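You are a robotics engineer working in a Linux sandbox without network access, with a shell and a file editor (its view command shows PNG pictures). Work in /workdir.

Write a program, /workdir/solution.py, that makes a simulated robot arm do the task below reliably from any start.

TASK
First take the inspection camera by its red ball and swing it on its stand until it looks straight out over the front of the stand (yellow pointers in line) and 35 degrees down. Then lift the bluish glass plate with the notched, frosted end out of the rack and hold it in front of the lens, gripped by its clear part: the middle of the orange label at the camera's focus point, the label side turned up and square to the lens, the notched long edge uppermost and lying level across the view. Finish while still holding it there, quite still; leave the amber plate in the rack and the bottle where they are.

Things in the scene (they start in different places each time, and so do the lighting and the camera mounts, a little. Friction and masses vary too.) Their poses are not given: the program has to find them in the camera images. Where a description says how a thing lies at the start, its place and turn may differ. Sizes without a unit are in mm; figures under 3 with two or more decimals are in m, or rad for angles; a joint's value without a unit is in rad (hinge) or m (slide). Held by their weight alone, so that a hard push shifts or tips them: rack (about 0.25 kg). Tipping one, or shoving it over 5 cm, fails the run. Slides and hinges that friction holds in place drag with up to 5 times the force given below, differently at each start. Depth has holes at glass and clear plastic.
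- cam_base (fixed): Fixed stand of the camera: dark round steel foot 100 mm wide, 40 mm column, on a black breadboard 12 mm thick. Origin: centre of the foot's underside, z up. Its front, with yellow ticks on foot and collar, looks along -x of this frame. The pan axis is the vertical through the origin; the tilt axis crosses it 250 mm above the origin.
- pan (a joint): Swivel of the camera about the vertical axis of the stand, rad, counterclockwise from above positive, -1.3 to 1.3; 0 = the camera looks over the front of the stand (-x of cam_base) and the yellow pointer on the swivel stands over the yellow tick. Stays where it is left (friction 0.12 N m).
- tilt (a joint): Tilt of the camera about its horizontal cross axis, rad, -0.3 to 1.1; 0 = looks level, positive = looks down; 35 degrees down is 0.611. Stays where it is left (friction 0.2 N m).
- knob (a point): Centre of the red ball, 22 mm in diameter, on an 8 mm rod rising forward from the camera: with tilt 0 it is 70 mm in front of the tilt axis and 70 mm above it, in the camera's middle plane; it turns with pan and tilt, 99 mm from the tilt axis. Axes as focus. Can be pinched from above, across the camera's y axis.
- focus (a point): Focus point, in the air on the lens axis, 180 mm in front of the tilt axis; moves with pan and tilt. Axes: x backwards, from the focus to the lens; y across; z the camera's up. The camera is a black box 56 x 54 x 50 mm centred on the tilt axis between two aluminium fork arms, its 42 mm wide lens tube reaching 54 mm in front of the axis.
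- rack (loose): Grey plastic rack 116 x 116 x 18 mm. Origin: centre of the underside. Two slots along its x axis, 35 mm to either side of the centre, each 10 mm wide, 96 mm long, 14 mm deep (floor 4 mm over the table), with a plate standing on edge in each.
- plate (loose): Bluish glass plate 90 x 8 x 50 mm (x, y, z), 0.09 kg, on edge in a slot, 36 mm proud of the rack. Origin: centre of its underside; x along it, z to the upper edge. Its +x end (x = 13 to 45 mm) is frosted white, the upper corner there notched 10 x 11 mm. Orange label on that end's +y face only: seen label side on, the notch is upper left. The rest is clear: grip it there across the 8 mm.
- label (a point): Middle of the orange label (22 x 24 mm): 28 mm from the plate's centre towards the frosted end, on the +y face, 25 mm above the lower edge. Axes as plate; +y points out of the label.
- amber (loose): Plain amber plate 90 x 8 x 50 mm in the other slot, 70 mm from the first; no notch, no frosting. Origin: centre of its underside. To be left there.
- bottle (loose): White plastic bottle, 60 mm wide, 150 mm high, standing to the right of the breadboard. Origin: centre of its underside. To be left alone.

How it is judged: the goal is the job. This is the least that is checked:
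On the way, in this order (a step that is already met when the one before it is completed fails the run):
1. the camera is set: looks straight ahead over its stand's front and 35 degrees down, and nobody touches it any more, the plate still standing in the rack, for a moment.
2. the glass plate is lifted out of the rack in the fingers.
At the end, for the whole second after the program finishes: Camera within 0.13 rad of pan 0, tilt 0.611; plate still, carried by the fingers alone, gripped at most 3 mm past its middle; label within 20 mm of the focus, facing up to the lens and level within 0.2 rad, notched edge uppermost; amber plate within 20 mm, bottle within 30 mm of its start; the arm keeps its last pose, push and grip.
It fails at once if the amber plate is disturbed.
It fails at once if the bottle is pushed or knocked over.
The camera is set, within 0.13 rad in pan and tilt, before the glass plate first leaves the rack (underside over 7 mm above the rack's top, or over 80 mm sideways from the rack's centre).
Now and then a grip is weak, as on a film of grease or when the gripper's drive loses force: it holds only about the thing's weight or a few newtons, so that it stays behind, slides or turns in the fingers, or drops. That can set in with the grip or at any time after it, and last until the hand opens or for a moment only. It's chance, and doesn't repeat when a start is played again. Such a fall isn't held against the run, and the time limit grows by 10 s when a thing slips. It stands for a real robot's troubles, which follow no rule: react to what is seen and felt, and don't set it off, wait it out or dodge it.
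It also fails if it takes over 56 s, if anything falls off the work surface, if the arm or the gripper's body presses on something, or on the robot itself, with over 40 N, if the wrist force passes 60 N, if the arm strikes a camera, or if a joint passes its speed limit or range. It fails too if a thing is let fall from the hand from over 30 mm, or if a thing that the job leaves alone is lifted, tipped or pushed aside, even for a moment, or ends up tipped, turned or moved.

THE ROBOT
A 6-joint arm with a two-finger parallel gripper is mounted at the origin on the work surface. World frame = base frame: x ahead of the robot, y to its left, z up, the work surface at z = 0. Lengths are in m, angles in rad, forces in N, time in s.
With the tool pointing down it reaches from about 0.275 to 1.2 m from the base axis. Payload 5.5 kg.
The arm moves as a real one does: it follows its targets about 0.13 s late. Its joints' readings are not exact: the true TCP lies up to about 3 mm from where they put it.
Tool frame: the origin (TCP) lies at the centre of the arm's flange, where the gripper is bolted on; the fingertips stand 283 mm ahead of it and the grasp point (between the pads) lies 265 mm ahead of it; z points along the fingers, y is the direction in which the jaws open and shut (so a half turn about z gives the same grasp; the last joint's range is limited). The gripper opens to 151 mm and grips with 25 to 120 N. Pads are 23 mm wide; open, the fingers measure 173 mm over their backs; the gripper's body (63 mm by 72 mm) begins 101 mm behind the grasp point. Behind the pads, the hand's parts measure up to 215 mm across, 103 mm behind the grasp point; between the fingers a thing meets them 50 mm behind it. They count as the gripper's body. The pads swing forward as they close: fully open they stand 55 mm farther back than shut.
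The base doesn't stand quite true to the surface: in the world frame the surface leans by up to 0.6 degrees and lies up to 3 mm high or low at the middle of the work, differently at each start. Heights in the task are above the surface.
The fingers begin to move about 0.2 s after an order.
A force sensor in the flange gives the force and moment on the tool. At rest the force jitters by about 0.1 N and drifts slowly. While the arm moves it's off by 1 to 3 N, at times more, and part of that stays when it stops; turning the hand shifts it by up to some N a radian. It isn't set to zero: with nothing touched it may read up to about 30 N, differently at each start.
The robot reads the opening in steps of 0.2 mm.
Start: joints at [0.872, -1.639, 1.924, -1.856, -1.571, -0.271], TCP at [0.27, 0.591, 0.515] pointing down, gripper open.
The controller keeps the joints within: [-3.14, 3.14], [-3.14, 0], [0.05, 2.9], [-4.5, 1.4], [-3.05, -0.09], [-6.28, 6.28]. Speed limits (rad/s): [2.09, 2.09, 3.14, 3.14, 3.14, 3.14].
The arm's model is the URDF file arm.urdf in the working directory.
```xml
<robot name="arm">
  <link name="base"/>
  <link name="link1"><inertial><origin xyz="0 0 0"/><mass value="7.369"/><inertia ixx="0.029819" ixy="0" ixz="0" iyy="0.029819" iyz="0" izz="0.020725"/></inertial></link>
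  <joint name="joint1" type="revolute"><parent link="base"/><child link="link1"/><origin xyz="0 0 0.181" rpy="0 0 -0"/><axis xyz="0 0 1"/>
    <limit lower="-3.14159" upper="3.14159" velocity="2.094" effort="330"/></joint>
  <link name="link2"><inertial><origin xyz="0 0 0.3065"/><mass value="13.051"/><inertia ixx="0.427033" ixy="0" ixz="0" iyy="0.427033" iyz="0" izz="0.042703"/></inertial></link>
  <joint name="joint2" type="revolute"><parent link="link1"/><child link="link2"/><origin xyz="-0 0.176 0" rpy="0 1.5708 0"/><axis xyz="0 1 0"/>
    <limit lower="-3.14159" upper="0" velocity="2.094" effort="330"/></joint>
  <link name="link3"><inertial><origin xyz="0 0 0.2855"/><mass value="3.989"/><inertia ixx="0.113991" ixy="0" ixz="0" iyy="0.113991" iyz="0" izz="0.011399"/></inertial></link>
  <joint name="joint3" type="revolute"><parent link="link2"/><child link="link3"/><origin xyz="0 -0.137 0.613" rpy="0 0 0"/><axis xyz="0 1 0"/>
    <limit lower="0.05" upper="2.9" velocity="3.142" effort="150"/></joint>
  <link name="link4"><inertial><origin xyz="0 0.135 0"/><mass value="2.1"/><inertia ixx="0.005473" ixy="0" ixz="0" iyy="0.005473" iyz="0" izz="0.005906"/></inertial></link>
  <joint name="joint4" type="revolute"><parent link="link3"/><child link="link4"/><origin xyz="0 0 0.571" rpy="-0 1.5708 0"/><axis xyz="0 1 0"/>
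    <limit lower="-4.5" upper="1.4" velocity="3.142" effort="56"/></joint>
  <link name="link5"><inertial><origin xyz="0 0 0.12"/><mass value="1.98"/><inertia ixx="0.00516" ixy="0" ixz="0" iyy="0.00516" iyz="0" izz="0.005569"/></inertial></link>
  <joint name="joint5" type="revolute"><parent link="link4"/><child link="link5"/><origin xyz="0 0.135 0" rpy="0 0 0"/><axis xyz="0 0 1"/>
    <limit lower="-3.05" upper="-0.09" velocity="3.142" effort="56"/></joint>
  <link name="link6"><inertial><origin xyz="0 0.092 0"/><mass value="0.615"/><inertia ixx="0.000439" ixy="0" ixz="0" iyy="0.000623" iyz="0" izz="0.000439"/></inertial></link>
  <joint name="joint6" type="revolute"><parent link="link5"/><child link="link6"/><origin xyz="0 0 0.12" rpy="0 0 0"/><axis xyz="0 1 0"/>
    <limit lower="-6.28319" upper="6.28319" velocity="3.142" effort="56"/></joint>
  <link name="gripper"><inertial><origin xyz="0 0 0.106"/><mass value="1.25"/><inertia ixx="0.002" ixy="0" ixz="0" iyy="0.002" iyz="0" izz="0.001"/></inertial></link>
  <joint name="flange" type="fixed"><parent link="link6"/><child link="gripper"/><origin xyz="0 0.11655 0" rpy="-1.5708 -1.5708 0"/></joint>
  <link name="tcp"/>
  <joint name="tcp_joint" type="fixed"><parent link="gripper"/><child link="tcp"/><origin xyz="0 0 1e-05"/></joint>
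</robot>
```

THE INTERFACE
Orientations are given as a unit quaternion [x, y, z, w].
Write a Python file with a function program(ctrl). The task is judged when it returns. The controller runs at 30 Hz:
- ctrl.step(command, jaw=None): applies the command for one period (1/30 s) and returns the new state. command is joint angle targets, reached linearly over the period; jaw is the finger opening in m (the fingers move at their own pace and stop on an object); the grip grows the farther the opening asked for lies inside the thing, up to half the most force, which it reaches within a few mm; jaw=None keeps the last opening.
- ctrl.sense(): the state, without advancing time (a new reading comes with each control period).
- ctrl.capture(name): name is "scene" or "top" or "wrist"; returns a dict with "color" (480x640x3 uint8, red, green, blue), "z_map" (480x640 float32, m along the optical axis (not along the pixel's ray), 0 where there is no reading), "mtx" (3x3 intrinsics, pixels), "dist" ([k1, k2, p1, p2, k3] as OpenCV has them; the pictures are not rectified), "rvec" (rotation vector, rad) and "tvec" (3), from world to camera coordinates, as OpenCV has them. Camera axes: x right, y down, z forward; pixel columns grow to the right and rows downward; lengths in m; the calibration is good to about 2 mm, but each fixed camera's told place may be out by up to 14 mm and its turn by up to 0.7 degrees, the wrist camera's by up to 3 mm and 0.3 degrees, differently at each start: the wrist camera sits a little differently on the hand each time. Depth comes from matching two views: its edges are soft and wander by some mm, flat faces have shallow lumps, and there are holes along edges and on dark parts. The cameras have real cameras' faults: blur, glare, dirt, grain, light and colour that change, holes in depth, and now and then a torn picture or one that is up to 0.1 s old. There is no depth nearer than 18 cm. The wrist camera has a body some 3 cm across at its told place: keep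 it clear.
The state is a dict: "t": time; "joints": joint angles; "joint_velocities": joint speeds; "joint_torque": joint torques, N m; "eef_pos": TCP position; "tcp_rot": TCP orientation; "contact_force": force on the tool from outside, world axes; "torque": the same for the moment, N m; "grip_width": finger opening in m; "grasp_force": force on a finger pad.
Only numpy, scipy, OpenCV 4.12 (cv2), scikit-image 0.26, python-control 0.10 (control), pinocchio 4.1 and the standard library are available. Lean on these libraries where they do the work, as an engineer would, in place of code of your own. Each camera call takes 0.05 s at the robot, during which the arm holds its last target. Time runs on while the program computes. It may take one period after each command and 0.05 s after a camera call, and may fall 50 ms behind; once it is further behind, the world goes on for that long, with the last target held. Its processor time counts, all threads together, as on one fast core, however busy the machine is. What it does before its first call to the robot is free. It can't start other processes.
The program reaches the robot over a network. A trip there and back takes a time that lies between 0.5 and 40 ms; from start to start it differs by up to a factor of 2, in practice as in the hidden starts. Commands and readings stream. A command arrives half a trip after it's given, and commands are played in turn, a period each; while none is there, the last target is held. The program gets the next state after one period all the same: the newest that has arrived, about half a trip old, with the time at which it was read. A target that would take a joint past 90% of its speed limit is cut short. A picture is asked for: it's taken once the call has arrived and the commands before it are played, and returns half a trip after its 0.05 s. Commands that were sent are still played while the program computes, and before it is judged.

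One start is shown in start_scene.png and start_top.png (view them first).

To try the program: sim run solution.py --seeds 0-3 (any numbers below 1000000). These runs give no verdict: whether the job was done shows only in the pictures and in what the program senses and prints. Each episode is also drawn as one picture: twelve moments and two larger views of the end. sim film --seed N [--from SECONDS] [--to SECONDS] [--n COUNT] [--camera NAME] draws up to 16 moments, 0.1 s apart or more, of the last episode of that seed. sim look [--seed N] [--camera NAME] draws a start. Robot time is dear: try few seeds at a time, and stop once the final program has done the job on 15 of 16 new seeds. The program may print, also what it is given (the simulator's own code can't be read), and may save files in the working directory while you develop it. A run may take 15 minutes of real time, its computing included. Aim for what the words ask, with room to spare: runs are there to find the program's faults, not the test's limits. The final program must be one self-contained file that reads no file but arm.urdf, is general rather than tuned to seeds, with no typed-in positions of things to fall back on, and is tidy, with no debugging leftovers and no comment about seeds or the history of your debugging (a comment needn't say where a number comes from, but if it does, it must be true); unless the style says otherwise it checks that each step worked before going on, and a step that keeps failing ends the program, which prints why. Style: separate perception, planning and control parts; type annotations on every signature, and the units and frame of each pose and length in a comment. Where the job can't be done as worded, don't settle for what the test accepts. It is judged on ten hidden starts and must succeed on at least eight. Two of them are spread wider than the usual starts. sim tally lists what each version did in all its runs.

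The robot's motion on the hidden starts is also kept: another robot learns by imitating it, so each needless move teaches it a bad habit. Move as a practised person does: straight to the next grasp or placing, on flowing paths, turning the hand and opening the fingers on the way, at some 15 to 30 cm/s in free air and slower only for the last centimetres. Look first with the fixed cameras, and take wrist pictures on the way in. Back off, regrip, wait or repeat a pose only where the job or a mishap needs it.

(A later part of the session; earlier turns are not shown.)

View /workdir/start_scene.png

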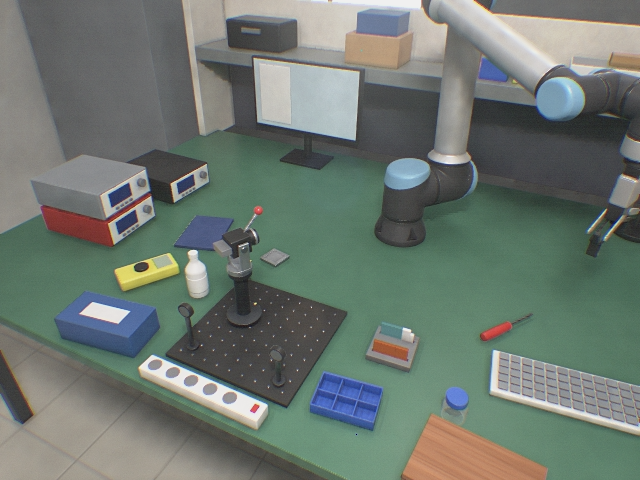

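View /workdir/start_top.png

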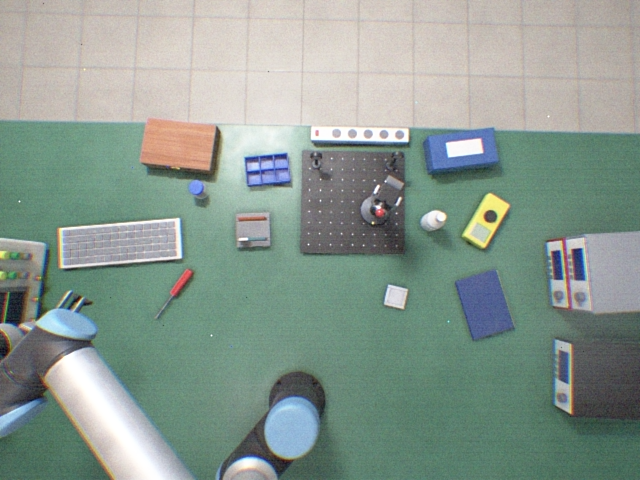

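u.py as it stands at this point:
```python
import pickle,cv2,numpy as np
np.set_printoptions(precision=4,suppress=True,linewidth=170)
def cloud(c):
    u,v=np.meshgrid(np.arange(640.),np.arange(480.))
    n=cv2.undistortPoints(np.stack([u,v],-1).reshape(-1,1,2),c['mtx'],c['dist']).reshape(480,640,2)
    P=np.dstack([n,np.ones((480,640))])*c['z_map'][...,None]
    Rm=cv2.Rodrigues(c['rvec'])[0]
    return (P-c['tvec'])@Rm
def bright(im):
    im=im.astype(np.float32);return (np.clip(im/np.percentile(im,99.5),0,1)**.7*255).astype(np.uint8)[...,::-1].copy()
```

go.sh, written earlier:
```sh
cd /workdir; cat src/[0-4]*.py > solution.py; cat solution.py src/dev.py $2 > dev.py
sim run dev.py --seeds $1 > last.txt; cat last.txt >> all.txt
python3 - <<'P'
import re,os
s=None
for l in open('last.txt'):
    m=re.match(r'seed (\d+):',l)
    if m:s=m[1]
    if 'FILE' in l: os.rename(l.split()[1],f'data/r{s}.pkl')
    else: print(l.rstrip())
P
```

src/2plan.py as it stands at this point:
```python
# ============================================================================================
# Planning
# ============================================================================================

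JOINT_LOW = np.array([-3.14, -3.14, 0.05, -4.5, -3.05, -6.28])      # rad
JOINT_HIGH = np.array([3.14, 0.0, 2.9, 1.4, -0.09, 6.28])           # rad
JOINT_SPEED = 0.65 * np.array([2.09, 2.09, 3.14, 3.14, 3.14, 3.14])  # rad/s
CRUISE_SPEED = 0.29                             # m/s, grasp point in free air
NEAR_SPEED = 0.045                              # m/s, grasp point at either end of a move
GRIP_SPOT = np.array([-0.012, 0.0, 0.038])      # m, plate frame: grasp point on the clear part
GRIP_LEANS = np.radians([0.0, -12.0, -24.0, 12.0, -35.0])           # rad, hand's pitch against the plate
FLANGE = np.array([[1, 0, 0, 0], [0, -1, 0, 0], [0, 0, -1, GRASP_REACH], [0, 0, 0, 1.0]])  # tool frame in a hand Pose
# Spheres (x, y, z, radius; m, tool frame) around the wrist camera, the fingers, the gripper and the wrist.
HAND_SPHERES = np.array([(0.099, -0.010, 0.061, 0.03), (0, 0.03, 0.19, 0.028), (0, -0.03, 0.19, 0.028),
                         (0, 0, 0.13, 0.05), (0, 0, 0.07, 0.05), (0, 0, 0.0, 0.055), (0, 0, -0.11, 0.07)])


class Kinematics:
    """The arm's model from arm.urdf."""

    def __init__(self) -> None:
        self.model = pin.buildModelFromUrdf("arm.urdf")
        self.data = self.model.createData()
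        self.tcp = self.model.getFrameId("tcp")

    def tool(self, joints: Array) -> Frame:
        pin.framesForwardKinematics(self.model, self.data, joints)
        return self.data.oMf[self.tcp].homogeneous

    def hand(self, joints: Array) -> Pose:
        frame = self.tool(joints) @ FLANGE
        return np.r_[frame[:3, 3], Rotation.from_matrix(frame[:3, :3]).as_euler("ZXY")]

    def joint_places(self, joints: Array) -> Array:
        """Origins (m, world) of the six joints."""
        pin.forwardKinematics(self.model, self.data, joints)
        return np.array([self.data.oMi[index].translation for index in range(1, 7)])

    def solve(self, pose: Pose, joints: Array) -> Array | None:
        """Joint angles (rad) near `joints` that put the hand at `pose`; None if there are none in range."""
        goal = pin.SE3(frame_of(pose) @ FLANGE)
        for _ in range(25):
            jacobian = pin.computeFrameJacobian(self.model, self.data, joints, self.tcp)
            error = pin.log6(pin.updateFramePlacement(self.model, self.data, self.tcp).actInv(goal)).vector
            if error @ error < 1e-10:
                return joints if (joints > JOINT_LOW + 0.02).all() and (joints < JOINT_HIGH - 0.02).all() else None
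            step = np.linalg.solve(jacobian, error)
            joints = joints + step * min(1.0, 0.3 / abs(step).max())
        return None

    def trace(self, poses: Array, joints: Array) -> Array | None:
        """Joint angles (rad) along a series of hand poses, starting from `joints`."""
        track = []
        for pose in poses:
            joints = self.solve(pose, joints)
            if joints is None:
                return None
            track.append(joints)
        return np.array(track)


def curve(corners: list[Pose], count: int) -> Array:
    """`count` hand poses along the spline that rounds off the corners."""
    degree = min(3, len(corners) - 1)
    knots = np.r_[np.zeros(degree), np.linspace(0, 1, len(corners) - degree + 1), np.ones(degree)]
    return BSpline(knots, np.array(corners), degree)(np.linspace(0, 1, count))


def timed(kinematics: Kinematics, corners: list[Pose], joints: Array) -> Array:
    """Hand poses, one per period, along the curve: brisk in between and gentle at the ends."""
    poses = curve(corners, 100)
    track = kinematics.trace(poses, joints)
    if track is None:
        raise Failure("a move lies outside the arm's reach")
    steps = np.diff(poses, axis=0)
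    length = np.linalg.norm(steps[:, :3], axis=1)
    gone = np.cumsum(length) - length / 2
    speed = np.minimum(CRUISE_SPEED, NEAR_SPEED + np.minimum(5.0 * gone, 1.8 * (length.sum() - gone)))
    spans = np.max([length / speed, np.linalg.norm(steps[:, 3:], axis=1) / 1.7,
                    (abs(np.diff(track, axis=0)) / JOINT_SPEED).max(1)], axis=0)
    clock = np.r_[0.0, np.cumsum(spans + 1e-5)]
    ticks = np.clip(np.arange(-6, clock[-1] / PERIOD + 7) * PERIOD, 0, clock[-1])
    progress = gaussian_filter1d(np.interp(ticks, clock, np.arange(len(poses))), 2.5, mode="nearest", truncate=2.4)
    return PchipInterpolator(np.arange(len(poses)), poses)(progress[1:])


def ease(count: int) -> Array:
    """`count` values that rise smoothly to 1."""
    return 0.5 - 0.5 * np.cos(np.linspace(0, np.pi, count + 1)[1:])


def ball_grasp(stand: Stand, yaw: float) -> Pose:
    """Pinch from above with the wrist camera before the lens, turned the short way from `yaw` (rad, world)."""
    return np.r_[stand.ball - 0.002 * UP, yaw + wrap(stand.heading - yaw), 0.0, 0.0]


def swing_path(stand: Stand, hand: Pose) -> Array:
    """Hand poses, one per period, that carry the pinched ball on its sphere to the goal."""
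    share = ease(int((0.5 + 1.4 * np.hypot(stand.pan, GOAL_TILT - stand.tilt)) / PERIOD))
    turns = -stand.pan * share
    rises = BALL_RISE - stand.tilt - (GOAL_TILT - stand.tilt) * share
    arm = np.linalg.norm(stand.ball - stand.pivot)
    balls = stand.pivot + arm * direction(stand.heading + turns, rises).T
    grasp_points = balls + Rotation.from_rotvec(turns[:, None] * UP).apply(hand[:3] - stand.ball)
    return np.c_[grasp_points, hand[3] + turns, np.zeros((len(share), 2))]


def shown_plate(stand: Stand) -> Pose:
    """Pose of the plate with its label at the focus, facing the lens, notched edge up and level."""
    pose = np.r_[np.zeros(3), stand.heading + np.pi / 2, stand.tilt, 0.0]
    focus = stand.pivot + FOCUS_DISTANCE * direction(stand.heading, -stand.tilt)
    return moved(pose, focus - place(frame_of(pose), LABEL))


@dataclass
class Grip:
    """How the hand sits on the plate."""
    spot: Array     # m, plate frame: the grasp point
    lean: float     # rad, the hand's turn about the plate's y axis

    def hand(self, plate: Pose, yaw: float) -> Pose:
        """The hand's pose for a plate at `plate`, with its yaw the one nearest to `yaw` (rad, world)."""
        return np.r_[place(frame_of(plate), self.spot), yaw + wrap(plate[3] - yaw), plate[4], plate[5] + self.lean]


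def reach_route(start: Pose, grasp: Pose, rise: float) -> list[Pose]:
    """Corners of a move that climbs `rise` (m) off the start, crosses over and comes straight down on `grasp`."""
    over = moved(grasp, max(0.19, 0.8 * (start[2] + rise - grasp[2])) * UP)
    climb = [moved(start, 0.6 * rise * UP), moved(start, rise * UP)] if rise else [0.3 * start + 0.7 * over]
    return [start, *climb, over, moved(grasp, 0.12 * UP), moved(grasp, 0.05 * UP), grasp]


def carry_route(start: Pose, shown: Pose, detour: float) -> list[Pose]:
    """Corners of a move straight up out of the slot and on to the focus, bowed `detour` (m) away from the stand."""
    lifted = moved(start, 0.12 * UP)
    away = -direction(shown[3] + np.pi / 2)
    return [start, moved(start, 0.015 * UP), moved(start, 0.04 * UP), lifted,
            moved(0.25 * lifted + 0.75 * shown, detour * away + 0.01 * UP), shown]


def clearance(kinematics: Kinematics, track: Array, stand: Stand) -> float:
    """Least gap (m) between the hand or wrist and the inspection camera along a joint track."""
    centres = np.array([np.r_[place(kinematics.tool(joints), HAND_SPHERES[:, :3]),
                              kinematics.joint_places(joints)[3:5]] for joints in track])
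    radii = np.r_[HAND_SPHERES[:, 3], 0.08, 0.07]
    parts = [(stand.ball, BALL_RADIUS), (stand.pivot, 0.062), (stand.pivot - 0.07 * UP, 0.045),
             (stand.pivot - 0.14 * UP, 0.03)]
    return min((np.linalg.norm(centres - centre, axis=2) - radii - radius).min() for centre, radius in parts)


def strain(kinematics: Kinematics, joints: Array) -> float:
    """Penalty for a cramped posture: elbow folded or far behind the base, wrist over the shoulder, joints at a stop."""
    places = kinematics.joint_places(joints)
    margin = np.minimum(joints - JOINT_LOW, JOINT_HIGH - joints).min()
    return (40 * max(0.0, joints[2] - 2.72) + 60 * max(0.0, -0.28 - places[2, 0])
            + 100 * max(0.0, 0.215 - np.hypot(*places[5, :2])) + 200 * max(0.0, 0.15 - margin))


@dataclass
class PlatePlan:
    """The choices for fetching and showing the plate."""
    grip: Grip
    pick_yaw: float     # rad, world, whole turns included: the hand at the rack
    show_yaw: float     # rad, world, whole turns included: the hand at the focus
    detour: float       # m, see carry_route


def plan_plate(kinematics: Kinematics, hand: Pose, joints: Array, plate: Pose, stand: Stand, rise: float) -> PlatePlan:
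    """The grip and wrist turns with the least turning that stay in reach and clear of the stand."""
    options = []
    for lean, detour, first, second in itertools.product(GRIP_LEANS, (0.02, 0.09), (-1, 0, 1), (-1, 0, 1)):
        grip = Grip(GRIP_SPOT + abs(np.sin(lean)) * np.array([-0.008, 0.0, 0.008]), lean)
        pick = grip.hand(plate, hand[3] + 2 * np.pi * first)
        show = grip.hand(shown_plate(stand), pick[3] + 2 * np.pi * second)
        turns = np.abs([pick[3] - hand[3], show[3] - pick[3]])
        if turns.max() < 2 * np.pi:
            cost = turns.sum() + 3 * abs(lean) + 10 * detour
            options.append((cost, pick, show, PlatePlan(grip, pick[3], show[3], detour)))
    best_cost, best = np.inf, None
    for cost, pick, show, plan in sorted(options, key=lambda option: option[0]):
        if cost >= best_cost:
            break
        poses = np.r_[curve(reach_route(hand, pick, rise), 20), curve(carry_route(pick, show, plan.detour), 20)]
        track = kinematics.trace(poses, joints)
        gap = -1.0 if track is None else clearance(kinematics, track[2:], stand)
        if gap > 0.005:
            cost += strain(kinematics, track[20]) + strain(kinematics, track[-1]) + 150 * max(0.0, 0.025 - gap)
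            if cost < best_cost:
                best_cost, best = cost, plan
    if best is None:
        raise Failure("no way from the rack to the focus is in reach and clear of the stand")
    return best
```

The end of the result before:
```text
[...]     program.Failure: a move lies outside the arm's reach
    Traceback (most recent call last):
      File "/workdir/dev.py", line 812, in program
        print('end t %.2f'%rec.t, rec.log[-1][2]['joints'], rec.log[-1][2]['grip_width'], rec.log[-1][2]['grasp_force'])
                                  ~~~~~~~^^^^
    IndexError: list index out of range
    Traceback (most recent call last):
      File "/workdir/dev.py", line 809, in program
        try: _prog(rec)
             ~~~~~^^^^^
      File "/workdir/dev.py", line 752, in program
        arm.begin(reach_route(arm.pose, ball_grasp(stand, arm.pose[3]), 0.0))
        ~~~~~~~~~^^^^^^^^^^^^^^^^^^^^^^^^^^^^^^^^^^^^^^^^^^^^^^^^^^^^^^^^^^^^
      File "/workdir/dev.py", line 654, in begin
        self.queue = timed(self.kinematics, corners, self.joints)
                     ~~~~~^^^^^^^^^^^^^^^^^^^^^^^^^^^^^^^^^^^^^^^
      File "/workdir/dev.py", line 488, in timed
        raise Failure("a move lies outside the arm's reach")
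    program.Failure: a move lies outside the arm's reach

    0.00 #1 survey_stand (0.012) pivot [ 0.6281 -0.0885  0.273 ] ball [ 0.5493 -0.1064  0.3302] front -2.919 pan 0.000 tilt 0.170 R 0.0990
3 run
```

```bash
cd /workdir; python3 - <<'E'
p='src/2plan.py';s=open(p).read()
s=s.replace('''            jacobian = pin.computeFrameJacobian(self.model, self.data, joints, self.tcp)
''','''            pin.forwardKinematics(self.model, self.data, joints)
''').replace("np.linalg.solve(jacobian, error)","np.linalg.solve(pin.computeFrameJacobian(self.model, self.data, joints, self.tcp), error)")
open(p,'w').write(s)
E
cat > v5.py <<'E'
from u import *
import time,glob
exec(''.join(open(f).read() for f in sorted(glob.glob('src/[0-4]*.py'))))
K=Kinematics();q0=np.array([0.872, -1.639, 1.924, -1.856, -1.571, -0.271]);rng=np.random.default_rng(0);U=rng.uniform
res=[];fail=0
for i in range(300):
    pv=np.array([U(.58,.72),U(-.31,-.07),.262]);f=np.pi+U(-.45,.45);st=Stand(pv,pv+.099*direction(f+U(-1,1),np.pi/4-U(-.25,.35)),f)
    pl=np.array([U(.38,.66),U(.08,.38),.004,U(-3.14,3.14),0,0])
    try:
        h=K.hand(q0);a=timed(K,reach_route(h,ball_grasp(st,h[3]),0),q0);ta=K.trace(a,q0);g0=clearance(K,ta,st)
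        b=swing_path(st,a[-1]);q=K.trace(b,ta[-1])[-1];st.ball=pv+.099*direction(f,np.pi/4-GOAL_TILT)
        t=time.process_time();p=plan_plate(K,b[-1],q,pl,st,.09);t=time.process_time()-t
        c=timed(K,reach_route(b[-1],p.grip.hand(pl,p.pick_yaw),.09),q);tc=K.trace(c,q)
        d=timed(K,carry_route(c[-1],p.grip.hand(shown_plate(st),p.show_yaw),p.detour),tc[-1]);td=K.trace(d,tc[-1])
        sp=max((abs(np.diff(x,axis=0))*30/JOINT_SPEED*.65).max() for x in(ta,tc,td))
        res.append([t,len(a)/30,len(b)/30,len(c)/30,len(d)/30,np.degrees(p.grip.lean),p.detour,abs(p.pick_yaw-b[-1,3]),abs(p.show_yaw-p.pick_yaw),g0,clearance(K,np.r_[tc,td],st),strain(K,td[-1]),sp,min(K.joint_places(x)[2,0] for x in td),td[:,2].max()])
    except Failure as e: print(e,pv,f-np.pi,pl)
print(np.percentile(res,[0,5,25,50,75,95,100],axis=0).round(3))
E
python3 v5.py && bash go.sh 0-2
```

```text
[[  0.008   4.033   0.867   2.8     1.967 -24.      0.02    0.003   0.03    0.04    0.019   0.      0.286  -0.416   2.248]
 [  0.008   4.233   1.033   3.065   2.332 -12.      0.02    0.223   0.257   0.04    0.03    0.      0.422  -0.36    2.475]
 [  0.009   4.433   1.367   3.4     2.633   0.      0.02    0.737   0.868   0.04    0.04    0.      0.51   -0.301   2.583]
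 [  0.009   4.633   1.6     3.617   2.933   0.      0.02    1.495   1.536   0.04    0.04    0.      0.625  -0.254   2.625]
 [  0.011   4.775   1.808   3.867   3.2     0.      0.02    2.404   2.435   0.04    0.04    0.      0.659  -0.213   2.668]
 [  0.022   5.033   2.133   4.268   3.533   0.6     0.02    3.11    3.139   0.04    0.04    0.001   0.69   -0.132   2.712]
 [  0.036   5.167   2.3     5.1     4.167  12.      0.09    5.38    5.399   0.04    0.04    2.771   0.712  -0.048   2.724]]
seed 0: ran (16.72 s)
  peaks (forces smoothed over 0.04 s; joint_speed as a share of its limit): {'wrist_N': 11.64, 'joint_speed': 0.66}
  printed:
    0.00 #1 survey_stand (0.012) pivot [ 0.6935 -0.1801  0.2723] ball [ 0.6134 -0.2001  0.3269] front -2.896 pan 0.000 tilt 0.201 R 0.0990
    3.75 #2 find_stand (0.008) pivot [ 0.6903 -0.1872  0.2655] ball [ 0.6099 -0.2027  0.3218] front 2.928 pan 0.404 tilt 0.183 R 0.0994
    4.17 #3 find_stand (0.007) pivot [ 0.6892 -0.1872  0.2655] ball [ 0.6092 -0.2023  0.3216] front 2.917 pan 0.412 tilt 0.182 R 0.0988
    5.12 #4 find_stand (0.008) pivot [ 0.6894 -0.1874  0.2655] ball [ 0.6089 -0.2021  0.3218] front 0.884 pan 2.439 tilt 0.183 R 0.0993
    6.71 #5 find_stand (0.006) pivot [ 0.6886 -0.1869  0.2655] ball [ 0.6088 -0.2015  0.3216] front 0.865 pan 2.459 tilt 0.180 R 0.0987
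    6.99 #6 find_stand (0.006) pivot [ 0.6889 -0.187   0.2654] ball [ 0.6088 -0.2016  0.3217] front 0.866 pan 2.456 tilt 0.180 R 0.0989
    6.99 #6 plan_plate (0.012) PlatePlan(grip=Grip(spot=([-0.012,  0.   ,  0.038]), lean=(0.0)), pick_yaw=(2.7005058438864715), show_yaw=(4.892178685252301), detour=0.02)
    7.38 #7 find_stand (0.006) pivot [ 0.6892 -0.1866  0.2655] ball [ 0.6089 -0.2023  0.3216] front 0.869 pan 2.465 tilt 0.184 R 0.0992
    9.62 #8 find_racked_plate (0.001) [0.5646 0.1226 0.0084 2.6663 0.     0.    ]
    10.02 #9 find_racked_plate (0.004) [0.5636 0.1229 0.0084 2.6704 0.     0.    ]
    11.17 #10 find_racked_plate (0.004) [0.5635 0.1232 0.0085 2.662  0.     0.    ]
    end t 14.90 [-0.7993 -1.9558  2.2067 -1.923  -1.4169 -5.6962] 0.004928 60.045368671417236
seed 1: ran (17.22 s, 0.05 s of it while the program computed)
  peaks (forces smoothed over 0.04 s; joint_speed as a share of its limit): {'wrist_N': 12.14, 'joint_speed': 0.57}
  printed:
    0.00 #1 survey_stand (0.012) pivot [ 0.6612 -0.1479  0.2565] ball [ 0.5809 -0.1552  0.3139] front -3.051 pan 0.000 tilt 0.167 R 0.0990
    3.65 #2 find_stand (0.007) pivot [ 0.6679 -0.176   0.2621] ball [ 0.5903 -0.177   0.3244] front -3.140 pan 0.011 tilt 0.109 R 0.0996
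    4.04 #3 find_stand (0.005) pivot [ 0.6687 -0.1753  0.2619] ball [ 0.5924 -0.1753  0.3258] front 3.137 pan 0.003 tilt 0.088 R 0.0995
    5.00 #4 find_stand (0.006) pivot [ 0.6677 -0.1748  0.2619] ball [ 0.5923 -0.1753  0.3259] front 3.138 pan 0.010 tilt 0.081 R 0.0989
    6.59 #5 find_stand (0.007) pivot [ 0.6677 -0.1752  0.2618] ball [ 0.5919 -0.1781  0.3255] front 3.127 pan 0.052 tilt 0.087 R 0.0991
    6.89 #6 find_stand (0.007) pivot [ 0.668  -0.175   0.2617] ball [ 0.5918 -0.1781  0.3257] front 3.134 pan 0.048 tilt 0.087 R 0.0995
    6.89 #6 plan_plate (0.011) PlatePlan(grip=Grip(spot=([-0.012,  0.   ,  0.038]), lean=(0.0)), pick_yaw=(1.1735097407528607), show_yaw=(-1.529669323225897), detour=0.02)
    7.29 #7 find_stand (0.009) pivot [ 0.6684 -0.1747  0.2618] ball [ 0.5923 -0.1774  0.3258] front 3.140 pan 0.037 tilt 0.086 R 0.0995
    9.88 #8 find_racked_plate (0.004) [0.4654 0.2091 0.0045 1.136  0.     0.    ]
    10.28 #9 find_racked_plate (0.005) [0.4659 0.2095 0.0044 1.1374 0.     0.    ]
    11.43 #10 find_racked_plate (0.002) [0.4658 0.2097 0.0046 1.1401 0.     0.    ]
    end t 15.37 [-0.684  -1.9743  2.1745 -1.8355 -1.5142  0.8536] 0.0038079999999999998 55.27192842098884
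seed 2: ran (16.57 s, 0.12 s of it while the program computed)
  peaks (forces smoothed over 0.04 s; joint_speed as a share of its limit): {'wrist_N': 12.68, 'joint_speed': 0.66}
  printed:
    0.00 #1 survey_stand (0.016) pivot [ 0.6281 -0.0885  0.273 ] ball [ 0.5493 -0.1064  0.3302] front -2.919 pan 0.000 tilt 0.170 R 0.0990
    3.48 #2 find_stand (0.011) pivot [ 0.621  -0.0954  0.2647] ball [ 0.5427 -0.1095  0.3228] front 2.797 pan 0.523 tilt 0.154 R 0.0985
    3.86 #3 find_stand (0.006) pivot [ 0.6195 -0.0954  0.2643] ball [ 0.5422 -0.1098  0.3223] front 2.793 pan 0.534 tilt 0.149 R 0.0977
    4.81 #4 find_stand (0.009) pivot [ 0.6196 -0.0964  0.2642] ball [ 0.5421 -0.1098  0.3223] front 2.777 pan 0.536 tilt 0.149 R 0.0977
    6.39 #5 find_stand (0.009) pivot [ 0.6196 -0.0961  0.2641] ball [ 0.5418 -0.1094  0.3221] front 2.782 pan 0.529 tilt 0.152 R 0.0980
    6.68 #6 find_stand (0.004) pivot [ 0.6195 -0.0962  0.264 ] ball [ 0.5418 -0.1094  0.3221] front 2.777 pan 0.533 tilt 0.150 R 0.0978
    6.68 #6 plan_plate (0.008) PlatePlan(grip=Grip(spot=([-0.012,  0.   ,  0.038]), lean=(0.0)), pick_yaw=(1.0878321748027484), show_yaw=(-1.4021731432191697), detour=0.02)
    7.07 #7 find_stand (0.007) pivot [ 0.6198 -0.0958  0.264 ] ball [ 0.542  -0.1101  0.3221] front 2.790 pan 0.534 tilt 0.153 R 0.0982
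    9.45 #8 find_racked_plate (0.003) [0.4152 0.1782 0.0064 1.0582 0.     0.    ]
    9.84 #9 find_racked_plate (0.002) [0.4138 0.1768 0.006  1.0519 0.     0.    ]
    10.99 #10 find_racked_plate (0.004) [0.4144 0.1791 0.0058 1.0565 0.     0.    ]
    end t 14.66 [-0.7265 -2.1557  2.2917 -1.8008 -1.4506  0.6678] 0.004928 60.15464901924133
seed 0 drawn, picture: /workdir/pics/film_18_0.png
seed 1 drawn, picture: /workdir/pics/film_18_1.png
seed 2 drawn, picture: /workdir/pics/film_18_2.png
3 run
```

```bash
cd /workdir; python3 -c "
from u import *
rows=[]
for i in range(3):
  sh,log,calls=pickle.load(open(f'data/r{i}.pkl','rb'))
  p=None
  if i<2:
   for q,j,s in log:
    k=(j,round(s['grip_width'],4),round(s['grasp_force']/4))
    if k!=p and s['t']>3: print('%.2f'%s['t'],'%.3f'%j,'%.4f %.1f'%(s['grip_width'],s['grasp_force']),(s['contact_force']-log[0][2]['contact_force']).round(1))
    p=k
  rows.append(np.hstack([bright(sh[k][1]['color'][130:350,270:400]) for k in(4,9,10,11,12)]))
cv2.imwrite('pics/a.png',cv2.resize(np.vstack(rows),None,fx=2.5,fy=2.5,interpolation=0))
"
```

View /workdir/pics/a.png

```text
5.06 0.016 0.0551 0.0 [-11.1 -14.   -0.3]
5.28 0.016 0.0535 0.0 [-11.3 -14.    0.3]
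5.31 0.016 0.0486 0.0 [-11.2 -13.9   0.1]
5.34 0.016 0.0435 0.0 [-11.2 -14.    0.3]
5.38 0.016 0.0381 0.0 [-11.2 -13.8   0.2]
5.41 0.016 0.0327 0.0 [-11.3 -13.8   0.2]
5.44 0.016 0.0273 0.0 [-11.5 -13.8   0.4]
5.47 0.016 0.0220 0.6 [-11.4 -14.1   0.8]
5.51 0.016 0.0181 51.7 [-18.3 -11.8  14.4]
5.54 0.016 0.0177 59.5 [-15.3 -11.6   6.5]
7.11 0.036 0.0177 59.7 [-15.2 -11.8   6.8]
7.34 0.036 0.0217 2.8 [ -9.7 -14.7  -4.6]
7.38 0.036 0.0269 0.0 [-10.8 -13.9  -0. ]
7.49 0.036 0.0361 0.0 [-11.  -14.    0.1]
11.28 0.002 0.0361 0.0 [-11.7  -7.6  -0.2]
11.52 0.002 0.0323 0.0 [-11.8  -7.4  -0. ]
11.55 0.002 0.0271 0.0 [-11.6  -7.2   0. ]
11.58 0.002 0.0217 0.0 [-11.7  -7.5  -0.2]
11.62 0.002 0.0164 0.0 [-11.9  -7.4  -0.3]
11.65 0.002 0.0110 0.0 [-11.8  -7.3   0. ]
11.68 0.002 0.0063 37.8 [-21.2  -5.2  25.9]
11.72 0.002 0.0049 60.5 [-12.9  -7.6   6.6]
4.93 0.016 0.0551 0.0 [-0.8 11.2  0.7]
5.16 0.016 0.0535 0.0 [-0.4 11.   0.8]
5.19 0.016 0.0486 0.0 [-0.6 11.1  1.1]
5.22 0.016 0.0435 0.0 [-0.6 11.   0.9]
5.26 0.016 0.0381 0.0 [-0.6 11.2  1.1]
5.29 0.016 0.0327 0.0 [-0.7 11.1  0.9]
5.33 0.016 0.0273 0.0 [-0.6 11.   1.1]
5.36 0.016 0.0222 2.0 [-3.  16.   4.6]
5.39 0.016 0.0181 51.9 [-9.3 14.9 16.9]
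5.42 0.016 0.0179 59.6 [-5.8 14.7  9.2]
7.03 0.036 0.0179 59.6 [-5.9 14.4  9.8]
7.26 0.036 0.0206 15.4 [-0.6 11.8 -4.1]
7.29 0.036 0.0255 0.0 [-0.7 10.6  0.7]
7.42 0.036 0.0361 0.0 [-0.9 10.8  0.9]
11.57 0.002 0.0361 0.0 [ 0.2 -0.2  0.4]
11.80 0.002 0.0334 0.0 [ 0.3 -0.3  0.6]
11.83 0.002 0.0284 0.0 [ 0.3 -0.2  0.5]
11.87 0.002 0.0231 0.0 [ 0.3 -0.1  0.5]
11.90 0.002 0.0177 0.0 [ 0.2 -0.   0.6]
11.93 0.002 0.0123 0.5 [ 2.4 -1.7  2. ]
11.97 0.002 0.0072 13.8 [ 1.7 -3.4  2.7]
12.00 0.002 0.0052 60.1 [1.8 0.3 3.3]
12.20 0.002 0.0058 49.4 [ 1.3 -0.1  0.2]
12.23 0.002 0.0074 14.2 [-0.1  0.2 -0.3]
12.27 0.002 0.0078 3.7 [0.4 0.3 0. ]
12.70 0.002 0.0047 40.8 [-0.2  0.4 -0.9]
12.73 0.002 0.0038 55.0 [-0.3 -0.6 -1.2]
```

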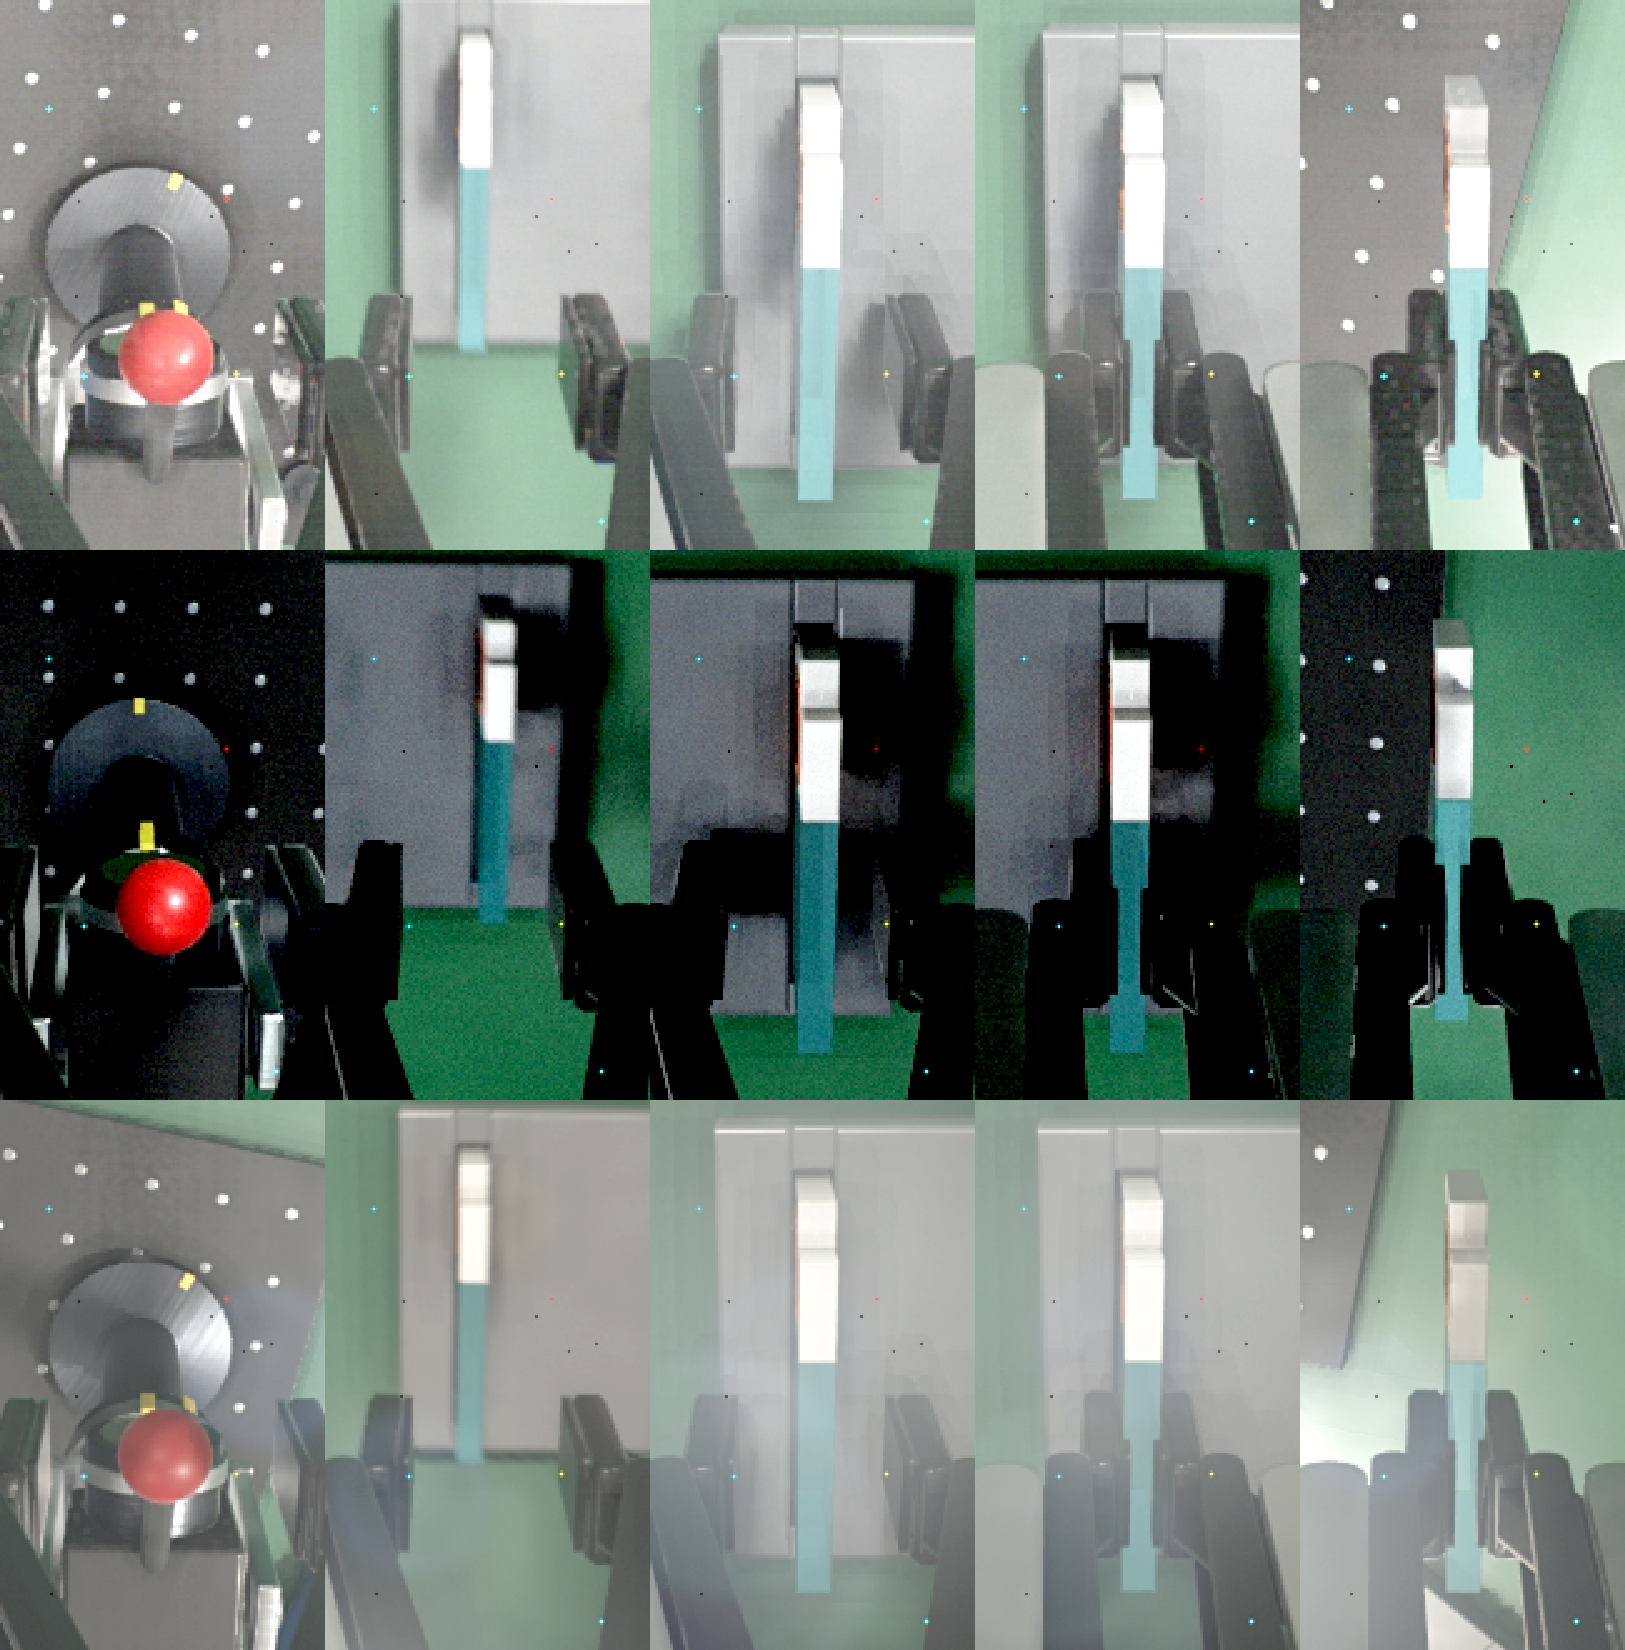

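```bash
cd /workdir; cat > v6.py <<'E'
from u import *
import glob
exec(''.join(open(f).read() for f in sorted(glob.glob('src/[0-4]*.py'))))
K=Kinematics();rows=[]
for i in range(3):
  sh,log,calls=pickle.load(open(f'data/r{i}.pkl','rb'));r=[]
  for k in(11,12):
    c=sh[k][1];z=c['z_map'];h=cv2.applyColorMap((np.clip((z-.18)/.1,0,1)*255).astype(np.uint8),cv2.COLORMAP_TURBO);h[z==0]=0
    r+=[h[130:350,290:380]]
    print(i,k,(z[160:245:5,335]*1000).round().astype(int))
  for k in(13,14):
    v=View(sh[k][1]);u,w=v.project(K.hand(sh[k][2]['joints'])[:3]).astype(int);r.append(cv2.resize(v.color[w-55:w+55,u-55:u+55,::-1],None,fx=2,fy=2,interpolation=2))
  rows.append(np.hstack(r))
cv2.imwrite('pics/a.png',cv2.resize(np.vstack(rows),None,fx=2,fy=2,interpolation=1))
E
python3 v6.py
```

View /workdir/pics/a.png

```text
0 11 [  0 220 209 205 206   0 208 198 199 200 201 202 204 204 207 205   0]
0 12 [  0 225 209 205 206 208 208 200 199 200 202 202 203 204 204 206   0]
1 11 [  0 228 216 207 206 207 208 204 198 200 201 201 202 204 204 206   0]
1 12 [  0   0 218 218 219 220 213 213 213 213 215 216 218 217   0   0   0]
2 11 [232 220 205 205 207 208 205 198 199 200 201 203 203 204 205   0   0]
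2 12 [  0 220 207 206 207 208 205 198 200 201 201 202 204 205 205   0   0]
```

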